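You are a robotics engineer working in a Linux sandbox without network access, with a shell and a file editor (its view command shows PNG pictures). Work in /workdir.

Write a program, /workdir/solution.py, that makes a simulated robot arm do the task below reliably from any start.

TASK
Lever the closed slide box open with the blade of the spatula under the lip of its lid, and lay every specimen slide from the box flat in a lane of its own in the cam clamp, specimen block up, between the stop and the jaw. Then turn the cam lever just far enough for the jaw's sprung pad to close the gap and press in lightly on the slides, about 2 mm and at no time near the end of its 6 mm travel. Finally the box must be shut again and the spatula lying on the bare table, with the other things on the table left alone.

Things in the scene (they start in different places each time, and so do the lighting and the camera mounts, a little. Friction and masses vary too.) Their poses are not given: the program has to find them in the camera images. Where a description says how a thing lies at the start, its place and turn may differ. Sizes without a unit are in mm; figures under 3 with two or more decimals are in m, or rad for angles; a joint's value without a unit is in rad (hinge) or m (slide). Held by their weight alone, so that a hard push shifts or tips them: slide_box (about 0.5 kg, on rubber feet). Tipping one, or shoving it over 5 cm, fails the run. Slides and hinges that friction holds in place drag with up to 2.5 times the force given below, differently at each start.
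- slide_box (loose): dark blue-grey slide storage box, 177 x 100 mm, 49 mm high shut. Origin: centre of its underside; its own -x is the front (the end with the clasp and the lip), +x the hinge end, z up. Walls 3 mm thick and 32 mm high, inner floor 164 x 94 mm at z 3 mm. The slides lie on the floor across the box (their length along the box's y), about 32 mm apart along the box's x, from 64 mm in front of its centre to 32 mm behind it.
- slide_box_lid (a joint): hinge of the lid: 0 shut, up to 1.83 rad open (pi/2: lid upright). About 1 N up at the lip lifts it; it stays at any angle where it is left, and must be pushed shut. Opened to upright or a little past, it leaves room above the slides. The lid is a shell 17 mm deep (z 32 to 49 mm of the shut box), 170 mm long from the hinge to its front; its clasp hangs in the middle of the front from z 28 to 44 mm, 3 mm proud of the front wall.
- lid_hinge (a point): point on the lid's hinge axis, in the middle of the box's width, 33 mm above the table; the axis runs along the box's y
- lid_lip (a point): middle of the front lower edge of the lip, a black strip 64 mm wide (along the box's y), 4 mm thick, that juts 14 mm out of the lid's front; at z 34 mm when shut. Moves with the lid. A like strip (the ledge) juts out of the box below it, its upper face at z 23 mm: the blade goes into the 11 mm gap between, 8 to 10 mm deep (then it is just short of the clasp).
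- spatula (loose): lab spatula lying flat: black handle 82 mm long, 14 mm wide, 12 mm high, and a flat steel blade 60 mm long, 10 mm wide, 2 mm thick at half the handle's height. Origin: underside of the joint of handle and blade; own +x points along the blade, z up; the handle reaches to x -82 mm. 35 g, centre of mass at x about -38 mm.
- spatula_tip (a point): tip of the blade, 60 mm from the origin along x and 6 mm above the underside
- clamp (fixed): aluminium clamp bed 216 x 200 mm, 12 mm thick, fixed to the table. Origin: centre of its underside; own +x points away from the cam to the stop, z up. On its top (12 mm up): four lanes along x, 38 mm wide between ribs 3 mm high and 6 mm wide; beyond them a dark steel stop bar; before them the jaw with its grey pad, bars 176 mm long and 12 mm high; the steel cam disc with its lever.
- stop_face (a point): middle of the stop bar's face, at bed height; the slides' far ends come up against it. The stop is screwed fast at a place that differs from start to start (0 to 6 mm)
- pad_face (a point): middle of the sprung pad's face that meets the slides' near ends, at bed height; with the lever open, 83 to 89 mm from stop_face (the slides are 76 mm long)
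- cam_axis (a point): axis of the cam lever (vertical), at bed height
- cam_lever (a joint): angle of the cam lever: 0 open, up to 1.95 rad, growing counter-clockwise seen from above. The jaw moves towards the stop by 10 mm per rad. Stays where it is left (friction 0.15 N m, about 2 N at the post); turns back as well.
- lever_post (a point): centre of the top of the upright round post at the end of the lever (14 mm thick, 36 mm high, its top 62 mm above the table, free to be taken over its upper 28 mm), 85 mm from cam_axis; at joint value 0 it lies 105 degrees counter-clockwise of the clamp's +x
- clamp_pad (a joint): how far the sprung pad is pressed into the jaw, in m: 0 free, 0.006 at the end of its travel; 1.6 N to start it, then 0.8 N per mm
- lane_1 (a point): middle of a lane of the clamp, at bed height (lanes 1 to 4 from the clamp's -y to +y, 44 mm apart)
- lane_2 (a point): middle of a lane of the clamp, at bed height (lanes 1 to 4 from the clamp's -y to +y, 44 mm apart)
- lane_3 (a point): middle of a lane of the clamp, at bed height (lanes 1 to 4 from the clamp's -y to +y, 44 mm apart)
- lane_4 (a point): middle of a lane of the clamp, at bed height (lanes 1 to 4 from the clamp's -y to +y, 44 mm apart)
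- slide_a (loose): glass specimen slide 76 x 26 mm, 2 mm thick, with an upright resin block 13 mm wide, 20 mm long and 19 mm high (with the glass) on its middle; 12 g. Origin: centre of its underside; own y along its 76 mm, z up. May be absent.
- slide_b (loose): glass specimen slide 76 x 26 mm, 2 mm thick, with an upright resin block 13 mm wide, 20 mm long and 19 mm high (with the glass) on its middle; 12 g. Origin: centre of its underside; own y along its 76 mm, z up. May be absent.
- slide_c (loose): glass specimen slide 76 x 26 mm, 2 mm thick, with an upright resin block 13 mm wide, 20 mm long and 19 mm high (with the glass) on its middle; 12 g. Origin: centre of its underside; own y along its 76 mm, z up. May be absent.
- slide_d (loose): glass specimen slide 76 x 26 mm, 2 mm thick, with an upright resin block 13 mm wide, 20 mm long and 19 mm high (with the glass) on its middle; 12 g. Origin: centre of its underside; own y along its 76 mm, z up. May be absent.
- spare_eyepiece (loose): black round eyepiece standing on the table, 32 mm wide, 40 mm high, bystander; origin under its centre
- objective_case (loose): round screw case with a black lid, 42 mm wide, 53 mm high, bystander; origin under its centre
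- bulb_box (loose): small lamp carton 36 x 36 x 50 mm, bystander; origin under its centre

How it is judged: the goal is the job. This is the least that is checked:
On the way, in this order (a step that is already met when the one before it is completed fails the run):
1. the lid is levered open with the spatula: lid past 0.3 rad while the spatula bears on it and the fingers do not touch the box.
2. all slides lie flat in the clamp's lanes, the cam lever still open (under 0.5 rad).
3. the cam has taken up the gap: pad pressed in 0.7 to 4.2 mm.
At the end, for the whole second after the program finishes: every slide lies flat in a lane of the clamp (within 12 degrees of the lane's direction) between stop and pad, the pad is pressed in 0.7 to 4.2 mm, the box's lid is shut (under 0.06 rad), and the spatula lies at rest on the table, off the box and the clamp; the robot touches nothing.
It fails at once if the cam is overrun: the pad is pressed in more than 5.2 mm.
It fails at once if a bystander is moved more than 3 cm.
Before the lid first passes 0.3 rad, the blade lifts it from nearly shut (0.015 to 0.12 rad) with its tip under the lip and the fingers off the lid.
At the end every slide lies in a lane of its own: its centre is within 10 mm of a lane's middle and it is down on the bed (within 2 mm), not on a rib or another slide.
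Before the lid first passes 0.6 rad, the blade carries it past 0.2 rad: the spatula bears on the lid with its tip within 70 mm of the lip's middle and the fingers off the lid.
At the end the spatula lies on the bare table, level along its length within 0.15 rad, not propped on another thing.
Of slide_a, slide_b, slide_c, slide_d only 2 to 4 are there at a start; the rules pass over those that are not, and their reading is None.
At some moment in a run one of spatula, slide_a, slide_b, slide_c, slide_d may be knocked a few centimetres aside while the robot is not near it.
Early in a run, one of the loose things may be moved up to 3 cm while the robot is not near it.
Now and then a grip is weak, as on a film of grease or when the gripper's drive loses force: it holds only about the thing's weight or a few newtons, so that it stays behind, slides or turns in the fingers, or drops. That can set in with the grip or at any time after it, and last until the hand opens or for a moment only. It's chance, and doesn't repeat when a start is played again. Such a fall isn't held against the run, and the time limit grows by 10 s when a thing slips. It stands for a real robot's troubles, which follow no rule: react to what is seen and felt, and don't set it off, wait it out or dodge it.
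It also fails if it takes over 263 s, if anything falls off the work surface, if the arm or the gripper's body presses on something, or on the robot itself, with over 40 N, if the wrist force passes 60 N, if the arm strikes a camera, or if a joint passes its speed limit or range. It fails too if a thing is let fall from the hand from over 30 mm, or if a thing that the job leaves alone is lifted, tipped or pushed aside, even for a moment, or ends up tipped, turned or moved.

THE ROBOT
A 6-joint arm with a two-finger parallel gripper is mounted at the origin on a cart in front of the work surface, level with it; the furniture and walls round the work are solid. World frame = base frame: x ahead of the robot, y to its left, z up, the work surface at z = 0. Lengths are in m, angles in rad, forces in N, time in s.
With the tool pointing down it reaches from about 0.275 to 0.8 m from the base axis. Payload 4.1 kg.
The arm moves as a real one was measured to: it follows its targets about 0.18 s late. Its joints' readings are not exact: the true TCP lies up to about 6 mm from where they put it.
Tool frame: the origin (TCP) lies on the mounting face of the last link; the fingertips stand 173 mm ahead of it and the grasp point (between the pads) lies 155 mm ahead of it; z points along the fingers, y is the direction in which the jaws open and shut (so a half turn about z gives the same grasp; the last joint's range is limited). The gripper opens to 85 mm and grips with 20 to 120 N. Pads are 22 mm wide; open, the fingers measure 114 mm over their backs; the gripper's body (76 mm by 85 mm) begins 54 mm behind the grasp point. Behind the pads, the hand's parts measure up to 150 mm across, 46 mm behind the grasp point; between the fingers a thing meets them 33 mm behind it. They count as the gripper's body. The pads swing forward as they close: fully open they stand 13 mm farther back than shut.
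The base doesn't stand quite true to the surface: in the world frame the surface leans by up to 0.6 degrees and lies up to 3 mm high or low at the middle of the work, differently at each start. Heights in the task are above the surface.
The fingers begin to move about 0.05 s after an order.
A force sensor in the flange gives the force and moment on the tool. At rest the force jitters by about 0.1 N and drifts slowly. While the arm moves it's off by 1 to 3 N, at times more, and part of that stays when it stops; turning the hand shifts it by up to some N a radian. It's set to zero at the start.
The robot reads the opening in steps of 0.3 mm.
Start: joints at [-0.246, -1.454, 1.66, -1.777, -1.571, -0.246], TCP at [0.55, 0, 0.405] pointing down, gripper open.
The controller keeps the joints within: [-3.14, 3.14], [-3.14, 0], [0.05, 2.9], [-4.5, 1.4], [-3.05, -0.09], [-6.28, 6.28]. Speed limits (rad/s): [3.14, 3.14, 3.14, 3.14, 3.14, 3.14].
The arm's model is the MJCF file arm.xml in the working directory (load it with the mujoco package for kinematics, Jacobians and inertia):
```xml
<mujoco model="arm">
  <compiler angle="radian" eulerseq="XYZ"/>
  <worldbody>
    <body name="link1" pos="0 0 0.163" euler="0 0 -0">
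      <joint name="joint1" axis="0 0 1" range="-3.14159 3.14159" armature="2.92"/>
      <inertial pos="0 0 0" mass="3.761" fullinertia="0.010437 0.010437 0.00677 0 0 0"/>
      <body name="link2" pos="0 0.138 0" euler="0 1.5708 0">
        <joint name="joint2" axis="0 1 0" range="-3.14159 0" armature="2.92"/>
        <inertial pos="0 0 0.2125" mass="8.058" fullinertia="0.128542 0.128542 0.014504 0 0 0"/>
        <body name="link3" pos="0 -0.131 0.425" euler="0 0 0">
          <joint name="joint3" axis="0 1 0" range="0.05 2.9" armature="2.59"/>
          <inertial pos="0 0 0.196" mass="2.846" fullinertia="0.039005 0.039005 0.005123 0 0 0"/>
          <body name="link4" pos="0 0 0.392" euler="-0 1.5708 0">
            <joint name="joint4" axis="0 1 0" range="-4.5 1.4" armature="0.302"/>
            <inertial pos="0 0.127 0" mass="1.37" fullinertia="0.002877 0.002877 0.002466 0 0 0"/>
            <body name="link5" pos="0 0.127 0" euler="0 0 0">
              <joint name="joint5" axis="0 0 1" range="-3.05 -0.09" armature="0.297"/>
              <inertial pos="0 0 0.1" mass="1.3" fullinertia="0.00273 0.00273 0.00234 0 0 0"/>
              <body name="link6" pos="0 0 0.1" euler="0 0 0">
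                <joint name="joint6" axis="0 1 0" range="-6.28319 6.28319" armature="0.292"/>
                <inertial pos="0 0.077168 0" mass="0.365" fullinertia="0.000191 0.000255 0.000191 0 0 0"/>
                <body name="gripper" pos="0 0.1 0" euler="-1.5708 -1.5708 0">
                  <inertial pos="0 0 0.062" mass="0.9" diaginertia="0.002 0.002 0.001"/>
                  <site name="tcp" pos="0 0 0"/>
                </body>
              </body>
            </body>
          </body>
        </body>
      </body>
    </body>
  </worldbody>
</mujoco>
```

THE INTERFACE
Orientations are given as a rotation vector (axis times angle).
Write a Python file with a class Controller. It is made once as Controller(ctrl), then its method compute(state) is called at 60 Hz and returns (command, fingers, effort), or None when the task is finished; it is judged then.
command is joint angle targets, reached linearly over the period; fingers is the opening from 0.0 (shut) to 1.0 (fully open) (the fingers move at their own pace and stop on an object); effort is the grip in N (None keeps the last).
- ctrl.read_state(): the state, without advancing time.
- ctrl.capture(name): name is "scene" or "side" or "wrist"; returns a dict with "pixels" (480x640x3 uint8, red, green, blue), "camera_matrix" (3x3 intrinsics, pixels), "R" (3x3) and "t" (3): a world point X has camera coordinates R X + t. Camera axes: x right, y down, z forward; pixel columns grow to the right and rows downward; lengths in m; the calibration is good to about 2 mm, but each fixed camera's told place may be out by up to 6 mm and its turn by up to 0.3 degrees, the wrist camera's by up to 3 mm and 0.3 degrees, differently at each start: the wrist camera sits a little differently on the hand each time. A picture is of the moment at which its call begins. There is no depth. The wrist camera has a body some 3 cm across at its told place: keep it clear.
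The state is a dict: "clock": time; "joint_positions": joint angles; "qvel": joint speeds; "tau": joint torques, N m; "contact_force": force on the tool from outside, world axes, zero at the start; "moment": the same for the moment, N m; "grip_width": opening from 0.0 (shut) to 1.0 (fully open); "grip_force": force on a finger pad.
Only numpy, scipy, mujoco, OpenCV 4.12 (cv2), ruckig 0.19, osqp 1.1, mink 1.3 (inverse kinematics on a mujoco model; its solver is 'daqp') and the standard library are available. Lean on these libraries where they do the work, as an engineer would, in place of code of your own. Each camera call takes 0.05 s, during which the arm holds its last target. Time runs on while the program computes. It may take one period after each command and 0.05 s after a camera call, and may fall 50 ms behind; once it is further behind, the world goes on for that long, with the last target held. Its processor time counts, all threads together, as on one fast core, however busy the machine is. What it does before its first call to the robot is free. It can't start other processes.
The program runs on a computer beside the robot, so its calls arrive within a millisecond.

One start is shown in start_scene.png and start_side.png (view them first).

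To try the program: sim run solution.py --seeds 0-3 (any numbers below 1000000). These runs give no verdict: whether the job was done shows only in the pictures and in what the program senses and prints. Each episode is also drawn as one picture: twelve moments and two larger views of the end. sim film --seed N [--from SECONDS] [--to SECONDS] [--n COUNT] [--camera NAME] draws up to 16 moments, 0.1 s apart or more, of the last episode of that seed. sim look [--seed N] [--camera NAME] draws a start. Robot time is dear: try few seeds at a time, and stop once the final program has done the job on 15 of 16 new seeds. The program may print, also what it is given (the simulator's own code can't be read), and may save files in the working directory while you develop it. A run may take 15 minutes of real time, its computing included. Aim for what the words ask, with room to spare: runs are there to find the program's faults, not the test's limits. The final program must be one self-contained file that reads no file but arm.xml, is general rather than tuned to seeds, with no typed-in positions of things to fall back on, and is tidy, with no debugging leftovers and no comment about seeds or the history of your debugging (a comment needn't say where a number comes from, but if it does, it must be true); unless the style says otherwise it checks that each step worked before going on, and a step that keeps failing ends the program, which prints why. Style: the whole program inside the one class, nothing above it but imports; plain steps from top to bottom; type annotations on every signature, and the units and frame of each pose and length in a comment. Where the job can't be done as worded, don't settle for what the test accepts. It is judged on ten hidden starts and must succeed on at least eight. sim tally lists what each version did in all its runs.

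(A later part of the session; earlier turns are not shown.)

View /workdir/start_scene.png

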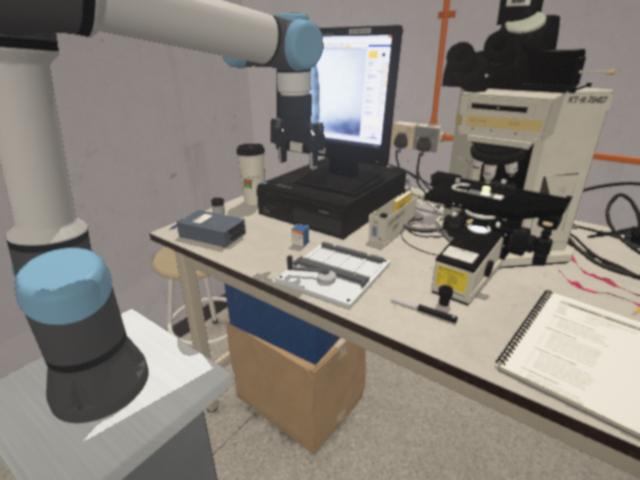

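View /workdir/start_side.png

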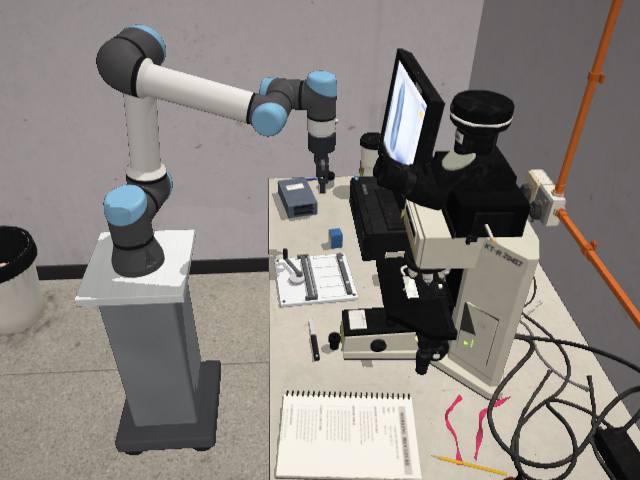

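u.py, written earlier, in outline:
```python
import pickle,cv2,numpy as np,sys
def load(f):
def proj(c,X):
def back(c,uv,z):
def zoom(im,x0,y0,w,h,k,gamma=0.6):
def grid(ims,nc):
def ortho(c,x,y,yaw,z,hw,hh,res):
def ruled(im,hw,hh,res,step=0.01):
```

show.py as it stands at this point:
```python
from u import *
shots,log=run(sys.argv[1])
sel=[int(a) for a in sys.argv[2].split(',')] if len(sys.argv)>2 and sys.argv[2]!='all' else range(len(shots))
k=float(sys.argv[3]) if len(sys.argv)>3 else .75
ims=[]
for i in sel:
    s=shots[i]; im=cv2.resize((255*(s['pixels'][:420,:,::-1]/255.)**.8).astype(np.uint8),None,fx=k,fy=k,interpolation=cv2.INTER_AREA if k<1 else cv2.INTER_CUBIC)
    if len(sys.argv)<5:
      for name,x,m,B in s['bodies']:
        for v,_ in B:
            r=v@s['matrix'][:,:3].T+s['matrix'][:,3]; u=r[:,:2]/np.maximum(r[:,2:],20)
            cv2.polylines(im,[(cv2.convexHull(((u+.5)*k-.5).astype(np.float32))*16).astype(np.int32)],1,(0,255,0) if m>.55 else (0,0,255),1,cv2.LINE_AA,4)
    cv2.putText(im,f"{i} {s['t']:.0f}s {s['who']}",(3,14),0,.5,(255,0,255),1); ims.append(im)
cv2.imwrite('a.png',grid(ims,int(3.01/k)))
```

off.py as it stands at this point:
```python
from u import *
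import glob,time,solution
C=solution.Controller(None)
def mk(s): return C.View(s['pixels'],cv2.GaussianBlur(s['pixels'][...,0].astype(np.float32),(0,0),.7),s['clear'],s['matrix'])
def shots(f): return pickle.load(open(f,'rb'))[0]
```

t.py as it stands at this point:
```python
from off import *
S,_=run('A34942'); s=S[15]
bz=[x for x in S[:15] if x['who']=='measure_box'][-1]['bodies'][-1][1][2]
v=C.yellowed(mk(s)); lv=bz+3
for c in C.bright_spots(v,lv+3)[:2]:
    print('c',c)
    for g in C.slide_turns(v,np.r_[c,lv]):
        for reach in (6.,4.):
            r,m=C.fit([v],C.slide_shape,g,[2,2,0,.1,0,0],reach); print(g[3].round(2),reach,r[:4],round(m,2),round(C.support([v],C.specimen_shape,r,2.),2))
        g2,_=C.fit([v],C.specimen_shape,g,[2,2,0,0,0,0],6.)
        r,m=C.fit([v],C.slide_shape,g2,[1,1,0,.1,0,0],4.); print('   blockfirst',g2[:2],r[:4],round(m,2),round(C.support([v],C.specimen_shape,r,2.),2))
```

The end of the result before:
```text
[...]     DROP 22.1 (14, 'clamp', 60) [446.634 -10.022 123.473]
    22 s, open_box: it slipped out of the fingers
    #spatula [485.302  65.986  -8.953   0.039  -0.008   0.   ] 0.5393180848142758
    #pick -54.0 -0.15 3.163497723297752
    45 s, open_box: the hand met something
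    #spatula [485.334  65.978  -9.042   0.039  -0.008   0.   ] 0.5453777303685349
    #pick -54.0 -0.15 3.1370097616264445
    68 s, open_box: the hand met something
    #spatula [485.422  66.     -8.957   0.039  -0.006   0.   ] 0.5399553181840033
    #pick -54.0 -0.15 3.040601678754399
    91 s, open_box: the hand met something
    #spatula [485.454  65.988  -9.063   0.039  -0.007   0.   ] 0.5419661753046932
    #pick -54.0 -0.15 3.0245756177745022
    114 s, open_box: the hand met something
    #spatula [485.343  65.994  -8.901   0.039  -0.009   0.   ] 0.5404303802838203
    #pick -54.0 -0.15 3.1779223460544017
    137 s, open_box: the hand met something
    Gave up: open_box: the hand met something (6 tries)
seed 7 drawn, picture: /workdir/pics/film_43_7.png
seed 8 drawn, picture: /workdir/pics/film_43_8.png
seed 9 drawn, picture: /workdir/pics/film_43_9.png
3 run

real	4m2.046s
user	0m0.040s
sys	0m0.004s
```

```bash
cd /workdir && for k in 35950 36186 34803; do cp runs/$k.run runs/D$k.run; done; python - <<'E'
from u import *
ims=[]
for k in ('35950','36186','34803'):
    S,_=run(k); print([(i,s['who'][:9],round(s['t'])) for i,s in enumerate(S)][5:36])
E
python show.py 35950 26,27,28,29,30,31,32,33 .75 x; cp a.png b.png; python show.py 36186 10,11,12,13 .75 x; cp a.png c.png;  python show.py 34803 8,9,10,11,12,13,14,15 .75; python -c "
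import cv2,numpy as np
cv2.imwrite('a.png',np.vstack([cv2.imread(f) for f in ('b.png','c.png','a.png')]))"
```

View /workdir/a.png

```text
[(5, 'locate_sp', 12), (6, 'locate_sp', 13), (7, 'spatula_s', 20), (8, 'measure_s', 23), (9, 'spatula_s', 26), (10, 'spatula_s', 29), (11, 'spatula_s', 31), (12, 'spatula_s', 32), (13, 'spatula_s', 34), (14, 'measure_b', 45), (15, 'inspect_b', 46), (16, 'measure_c', 53), (17, 'inspect_b', 56), (18, 'measure_c', 64), (19, 'inspect_b', 66), (20, 'measure_c', 76), (21, 'inspect_b', 78), (22, 'inspect_b', 80), (23, 'seek_slid', 81), (24, 'measure_s', 83), (25, 'measure_s', 84), (26, 'measure_c', 98), (27, 'inspect_b', 100), (28, 'inspect_b', 101), (29, 'seek_slid', 103), (30, 'seek_slid', 105), (31, 'seek_slid', 107), (32, 'measure_c', 110), (33, 'inspect_b', 112), (34, 'inspect_b', 113), (35, 'seek_slid', 115)]
[(5, 'locate_sp', 13), (6, 'locate_sp', 14), (7, 'locate_sp', 22), (8, 'locate_sp', 23), (9, 'spatula_s', 29), (10, 'locate_sp', 33), (11, 'sweep', 36), (12, 'sweep', 37), (13, 'sweep', 39), (14, 'locate_sp', 43), (15, 'sweep', 46), (16, 'sweep', 48), (17, 'sweep', 49), (18, 'locate_sp', 53), (19, 'sweep', 56), (20, 'sweep', 58), (21, 'sweep', 60), (22, 'locate_sp', 64), (23, 'sweep', 67), (24, 'sweep', 68), (25, 'sweep', 70)]
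[(5, 'locate_sp', 12), (6, 'locate_sp', 14), (7, 'spatula_s', 20), (8, 'locate_sp', 25), (9, 'sweep', 28), (10, 'sweep', 30), (11, 'sweep', 32), (12, 'locate_sp', 34), (13, 'sweep', 37), (14, 'sweep', 38), (15, 'sweep', 40), (16, 'locate_sp', 42), (17, 'locate_sp', 48), (18, 'sweep', 51), (19, 'sweep', 52), (20, 'sweep', 54), (21, 'locate_sp', 56), (22, 'sweep', 59), (23, 'sweep', 61), (24, 'sweep', 63), (25, 'locate_sp', 65), (26, 'locate_sp', 70), (27, 'sweep', 74), (28, 'sweep', 75), (29, 'sweep', 77), (30, 'locate_sp', 79), (31, 'sweep', 82), (32, 'sweep', 84), (33, 'sweep', 86), (34, 'locate_sp', 88), (35, 'locate_sp', 93)]
```

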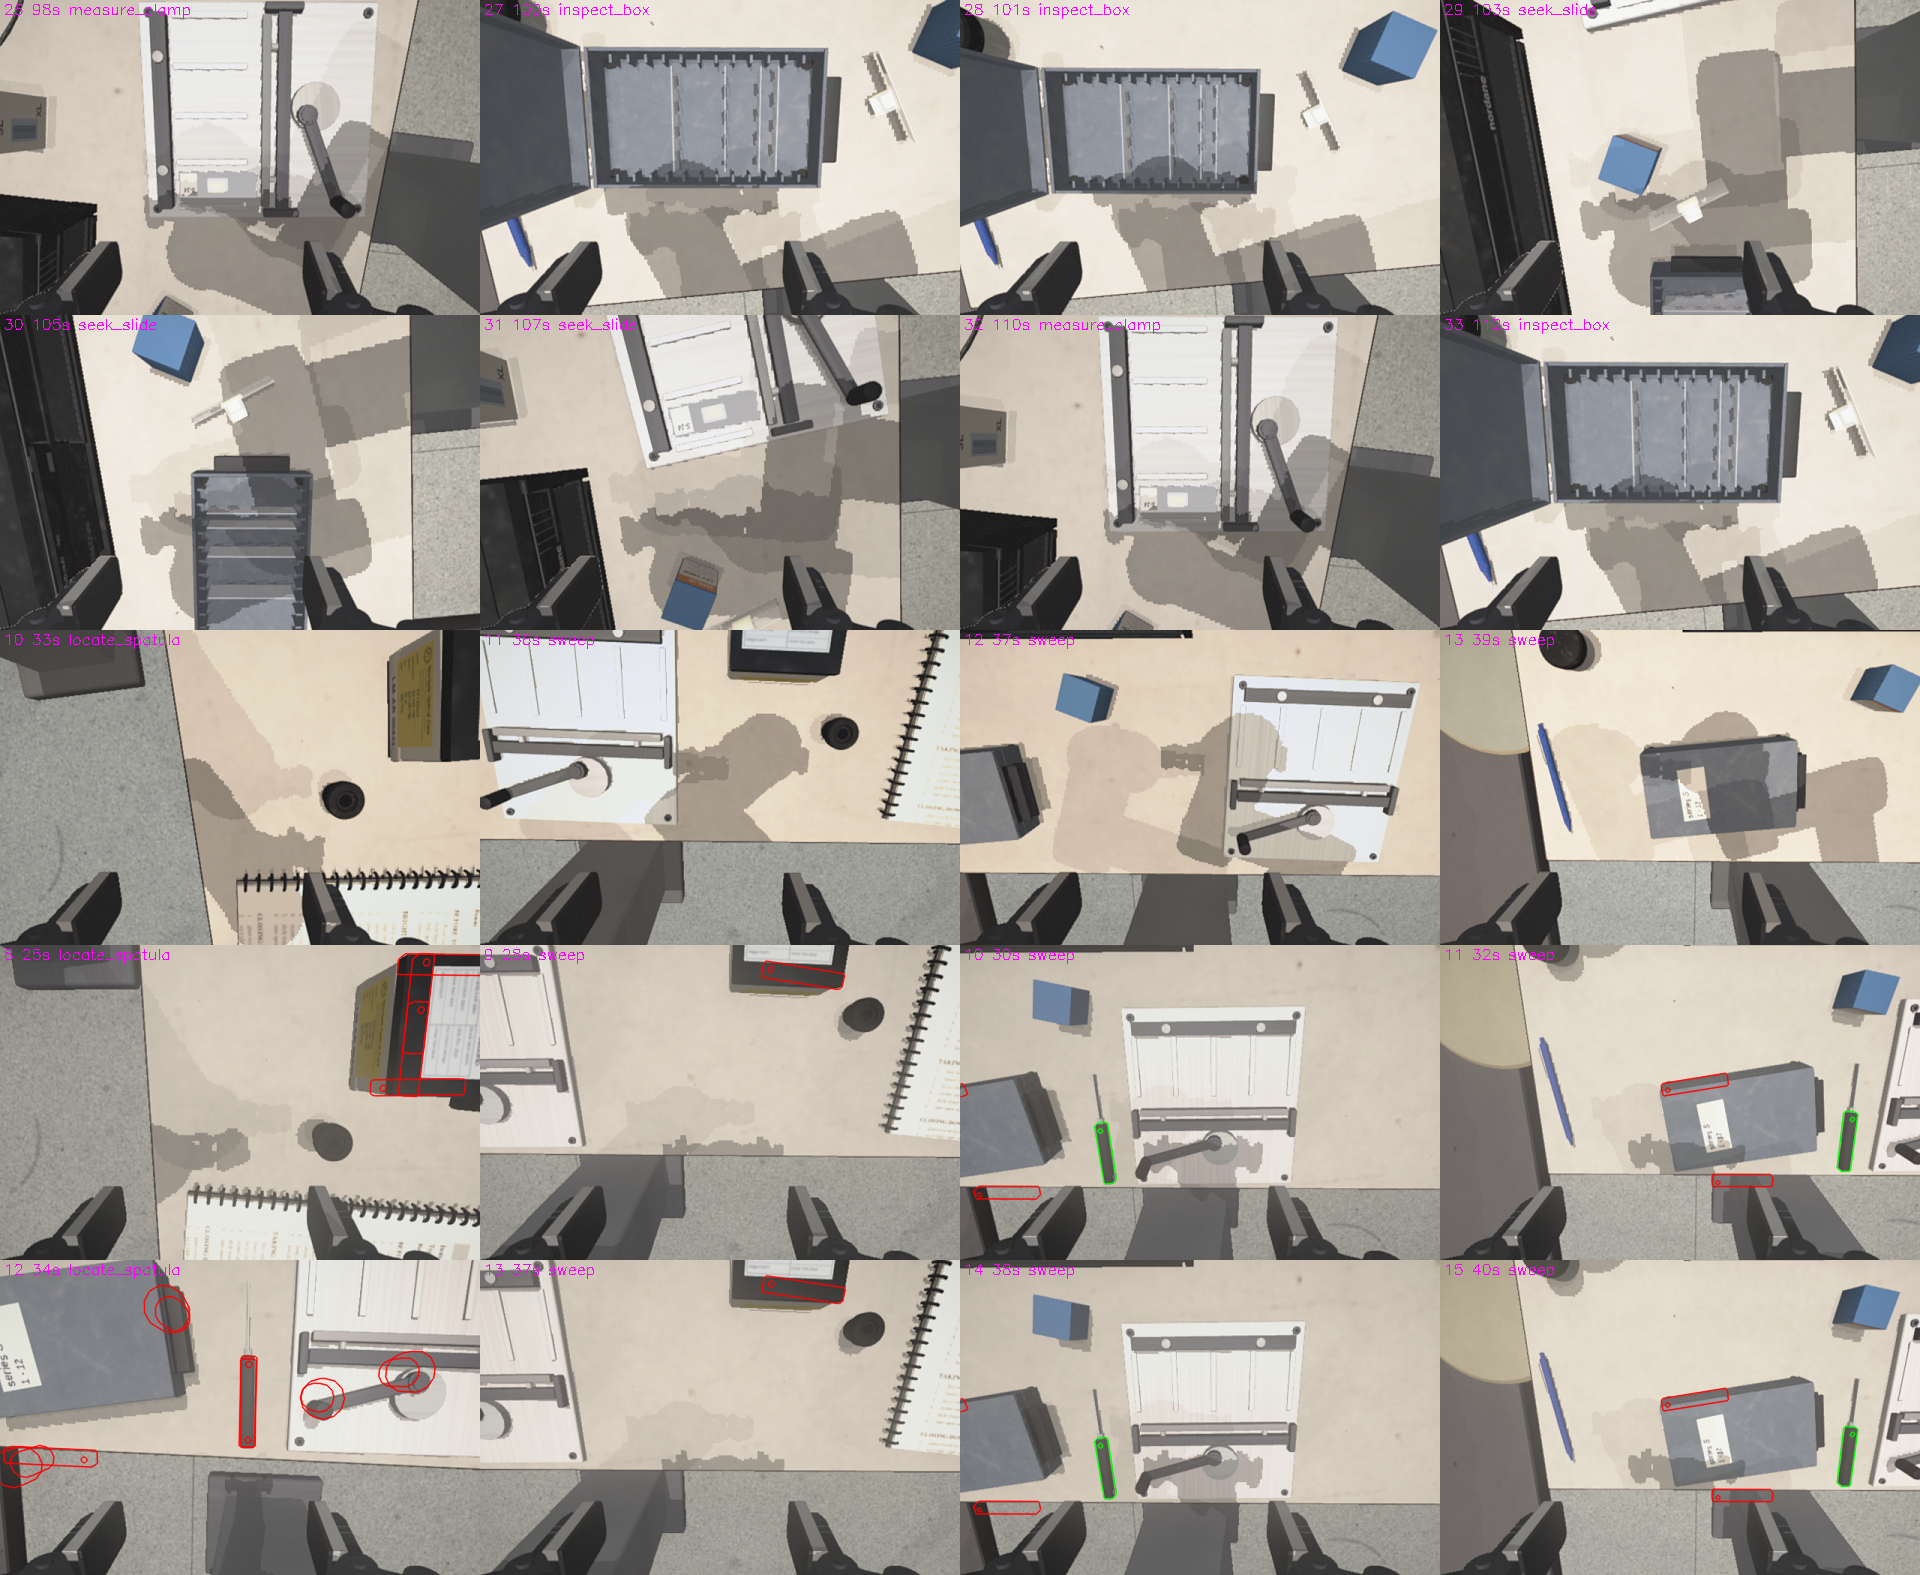

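```bash
cd /workdir && python show.py 35950 7,8,9 1; cp a.png b.png; python - <<'E'
from u import *
S,_=run('D34803')
cv2.imwrite('a.png',np.vstack([cv2.imread('b.png'),cv2.resize(grid([zoom(S[i]['pixels'],180,0,320,280,2,1) for i in (12,16,10)],3),(1920,560))]))
E
```

View /workdir/a.png

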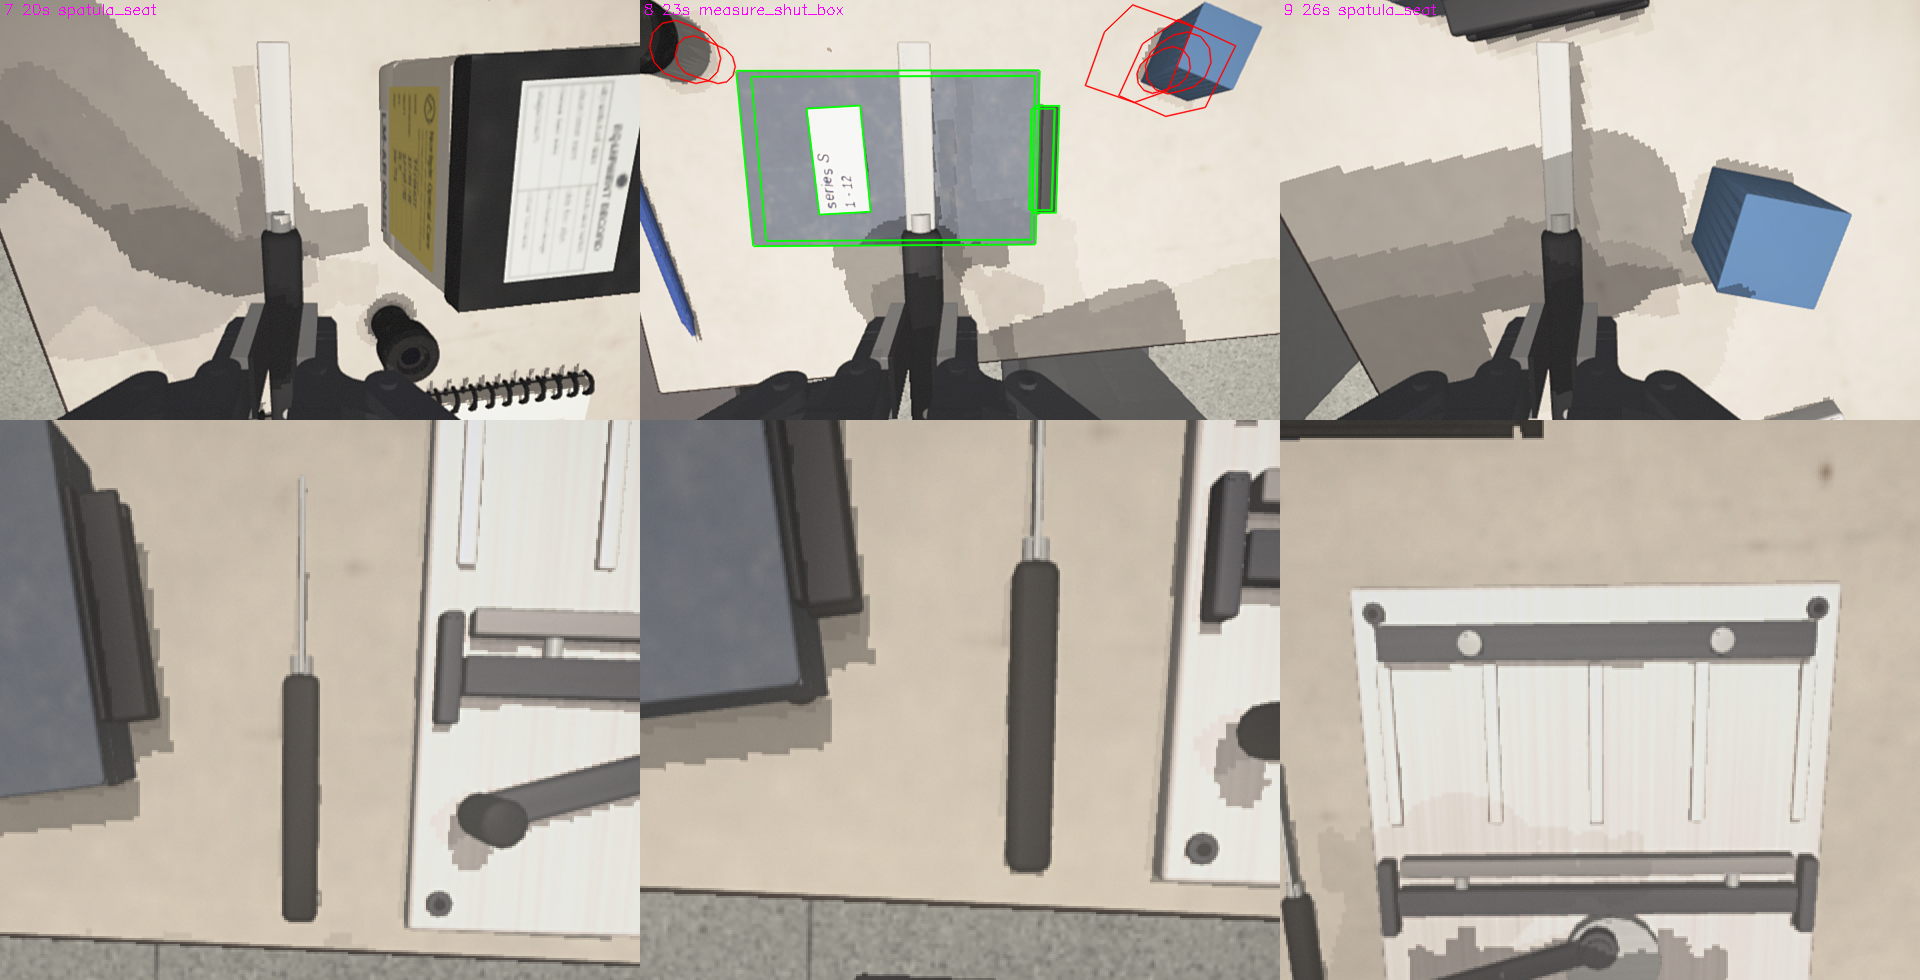

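```bash
cd /workdir && cat > t.py <<'E'
from off import *
S,_=run('D35950'); ims=[]
for i in (28,29,30):
    s=S[i]; v=C.yellowed(mk(s)); lv=2.
    for c in C.bright_spots(v,lv+6)[:4]:
        res=[]
        G=[np.r_[np.r_[c,lv+12.9]-C.rotation([y,0,0])@[8,0,0],y,1.936,0] for y in np.arange(-np.pi,np.pi,np.pi/20)]
        sup=[C.support([v],C.slide_shape,g,4.) for g in G]
        for j in np.argsort(sup)[-3:]:
            r,m=C.fit_slide(v,G[j]); res.append((r,m))
            r,m=C.fit([v],C.slide_shape,G[j],[3,3,0,.1,0,0],8.); res.append((r,m))
        print(i,c,[round(m,2) for _,m in res],C.best_of(res)[0])
        r,m=C.best_of(res)
        p=C.project(v,r[None,:3])[0].astype(int); x0,y0=np.clip(p-[70,60],0,[500,300])
        im=zoom(s['pixels'],x0,y0,140,120,3,1.5); im2=zoom(np.dstack([np.clip(v.shade*1.2,0,255)]*3).astype(np.uint8),x0,y0,140,120,3,1)
        for b,_ in C.placed(C.slide_shape,r): cv2.polylines(im2,[cv2.convexHull(np.int32((C.project(v,b)-[x0,y0]+.5)*3))],1,(0,255,0))
        if m>.3: ims+=[im,im2]
cv2.imwrite('a.png',grid(ims[:12],4))
E
python t.py
```

View /workdir/a.png

```text
#spots [77. 10.]
28 [473. 449.] [0.42, 0.29, 0.47, 0.52, 0.3, 0.32] [471.0374 459.3406  14.9     -1.5345   1.936    0.    ]
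28 [664. 395.] [0.38, 0.29, 0.37, 0.37, 0.38, 0.38] [659.3787 399.8737  14.9     -0.6557   1.936    0.    ]
#spots [22.  8.  4.]
29 [628. 139.] [0.17, 0.15, 0.19, 0.17, 0.21, 0.25] [635.0775 141.5324  14.9     -3.0195   1.936    0.    ]
29 [549. 117.] [0.41, 0.31, 0.77, 0.7, 0.74, 0.69] [551.2475 110.8186  14.9      1.944    1.936    0.    ]
29 [565.  80.] [0.24, 0.26, 0.22, 0.24, 0.18, 0.24] [570.8212  73.9     14.9      2.5143   1.936    0.    ]
#spots [23. 12.]
30 [624. 244.] [0.24, 0.18, 0.17, 0.21, 0.2, 0.28] [630.1427 246.3548  14.9     -3.0229   1.936    0.    ]
30 [548. 119.] [0.43, 0.37, 0.74, 0.66, 0.67, 0.53] [551.2619 110.8979  14.9      1.9447   1.936    0.    ]
```

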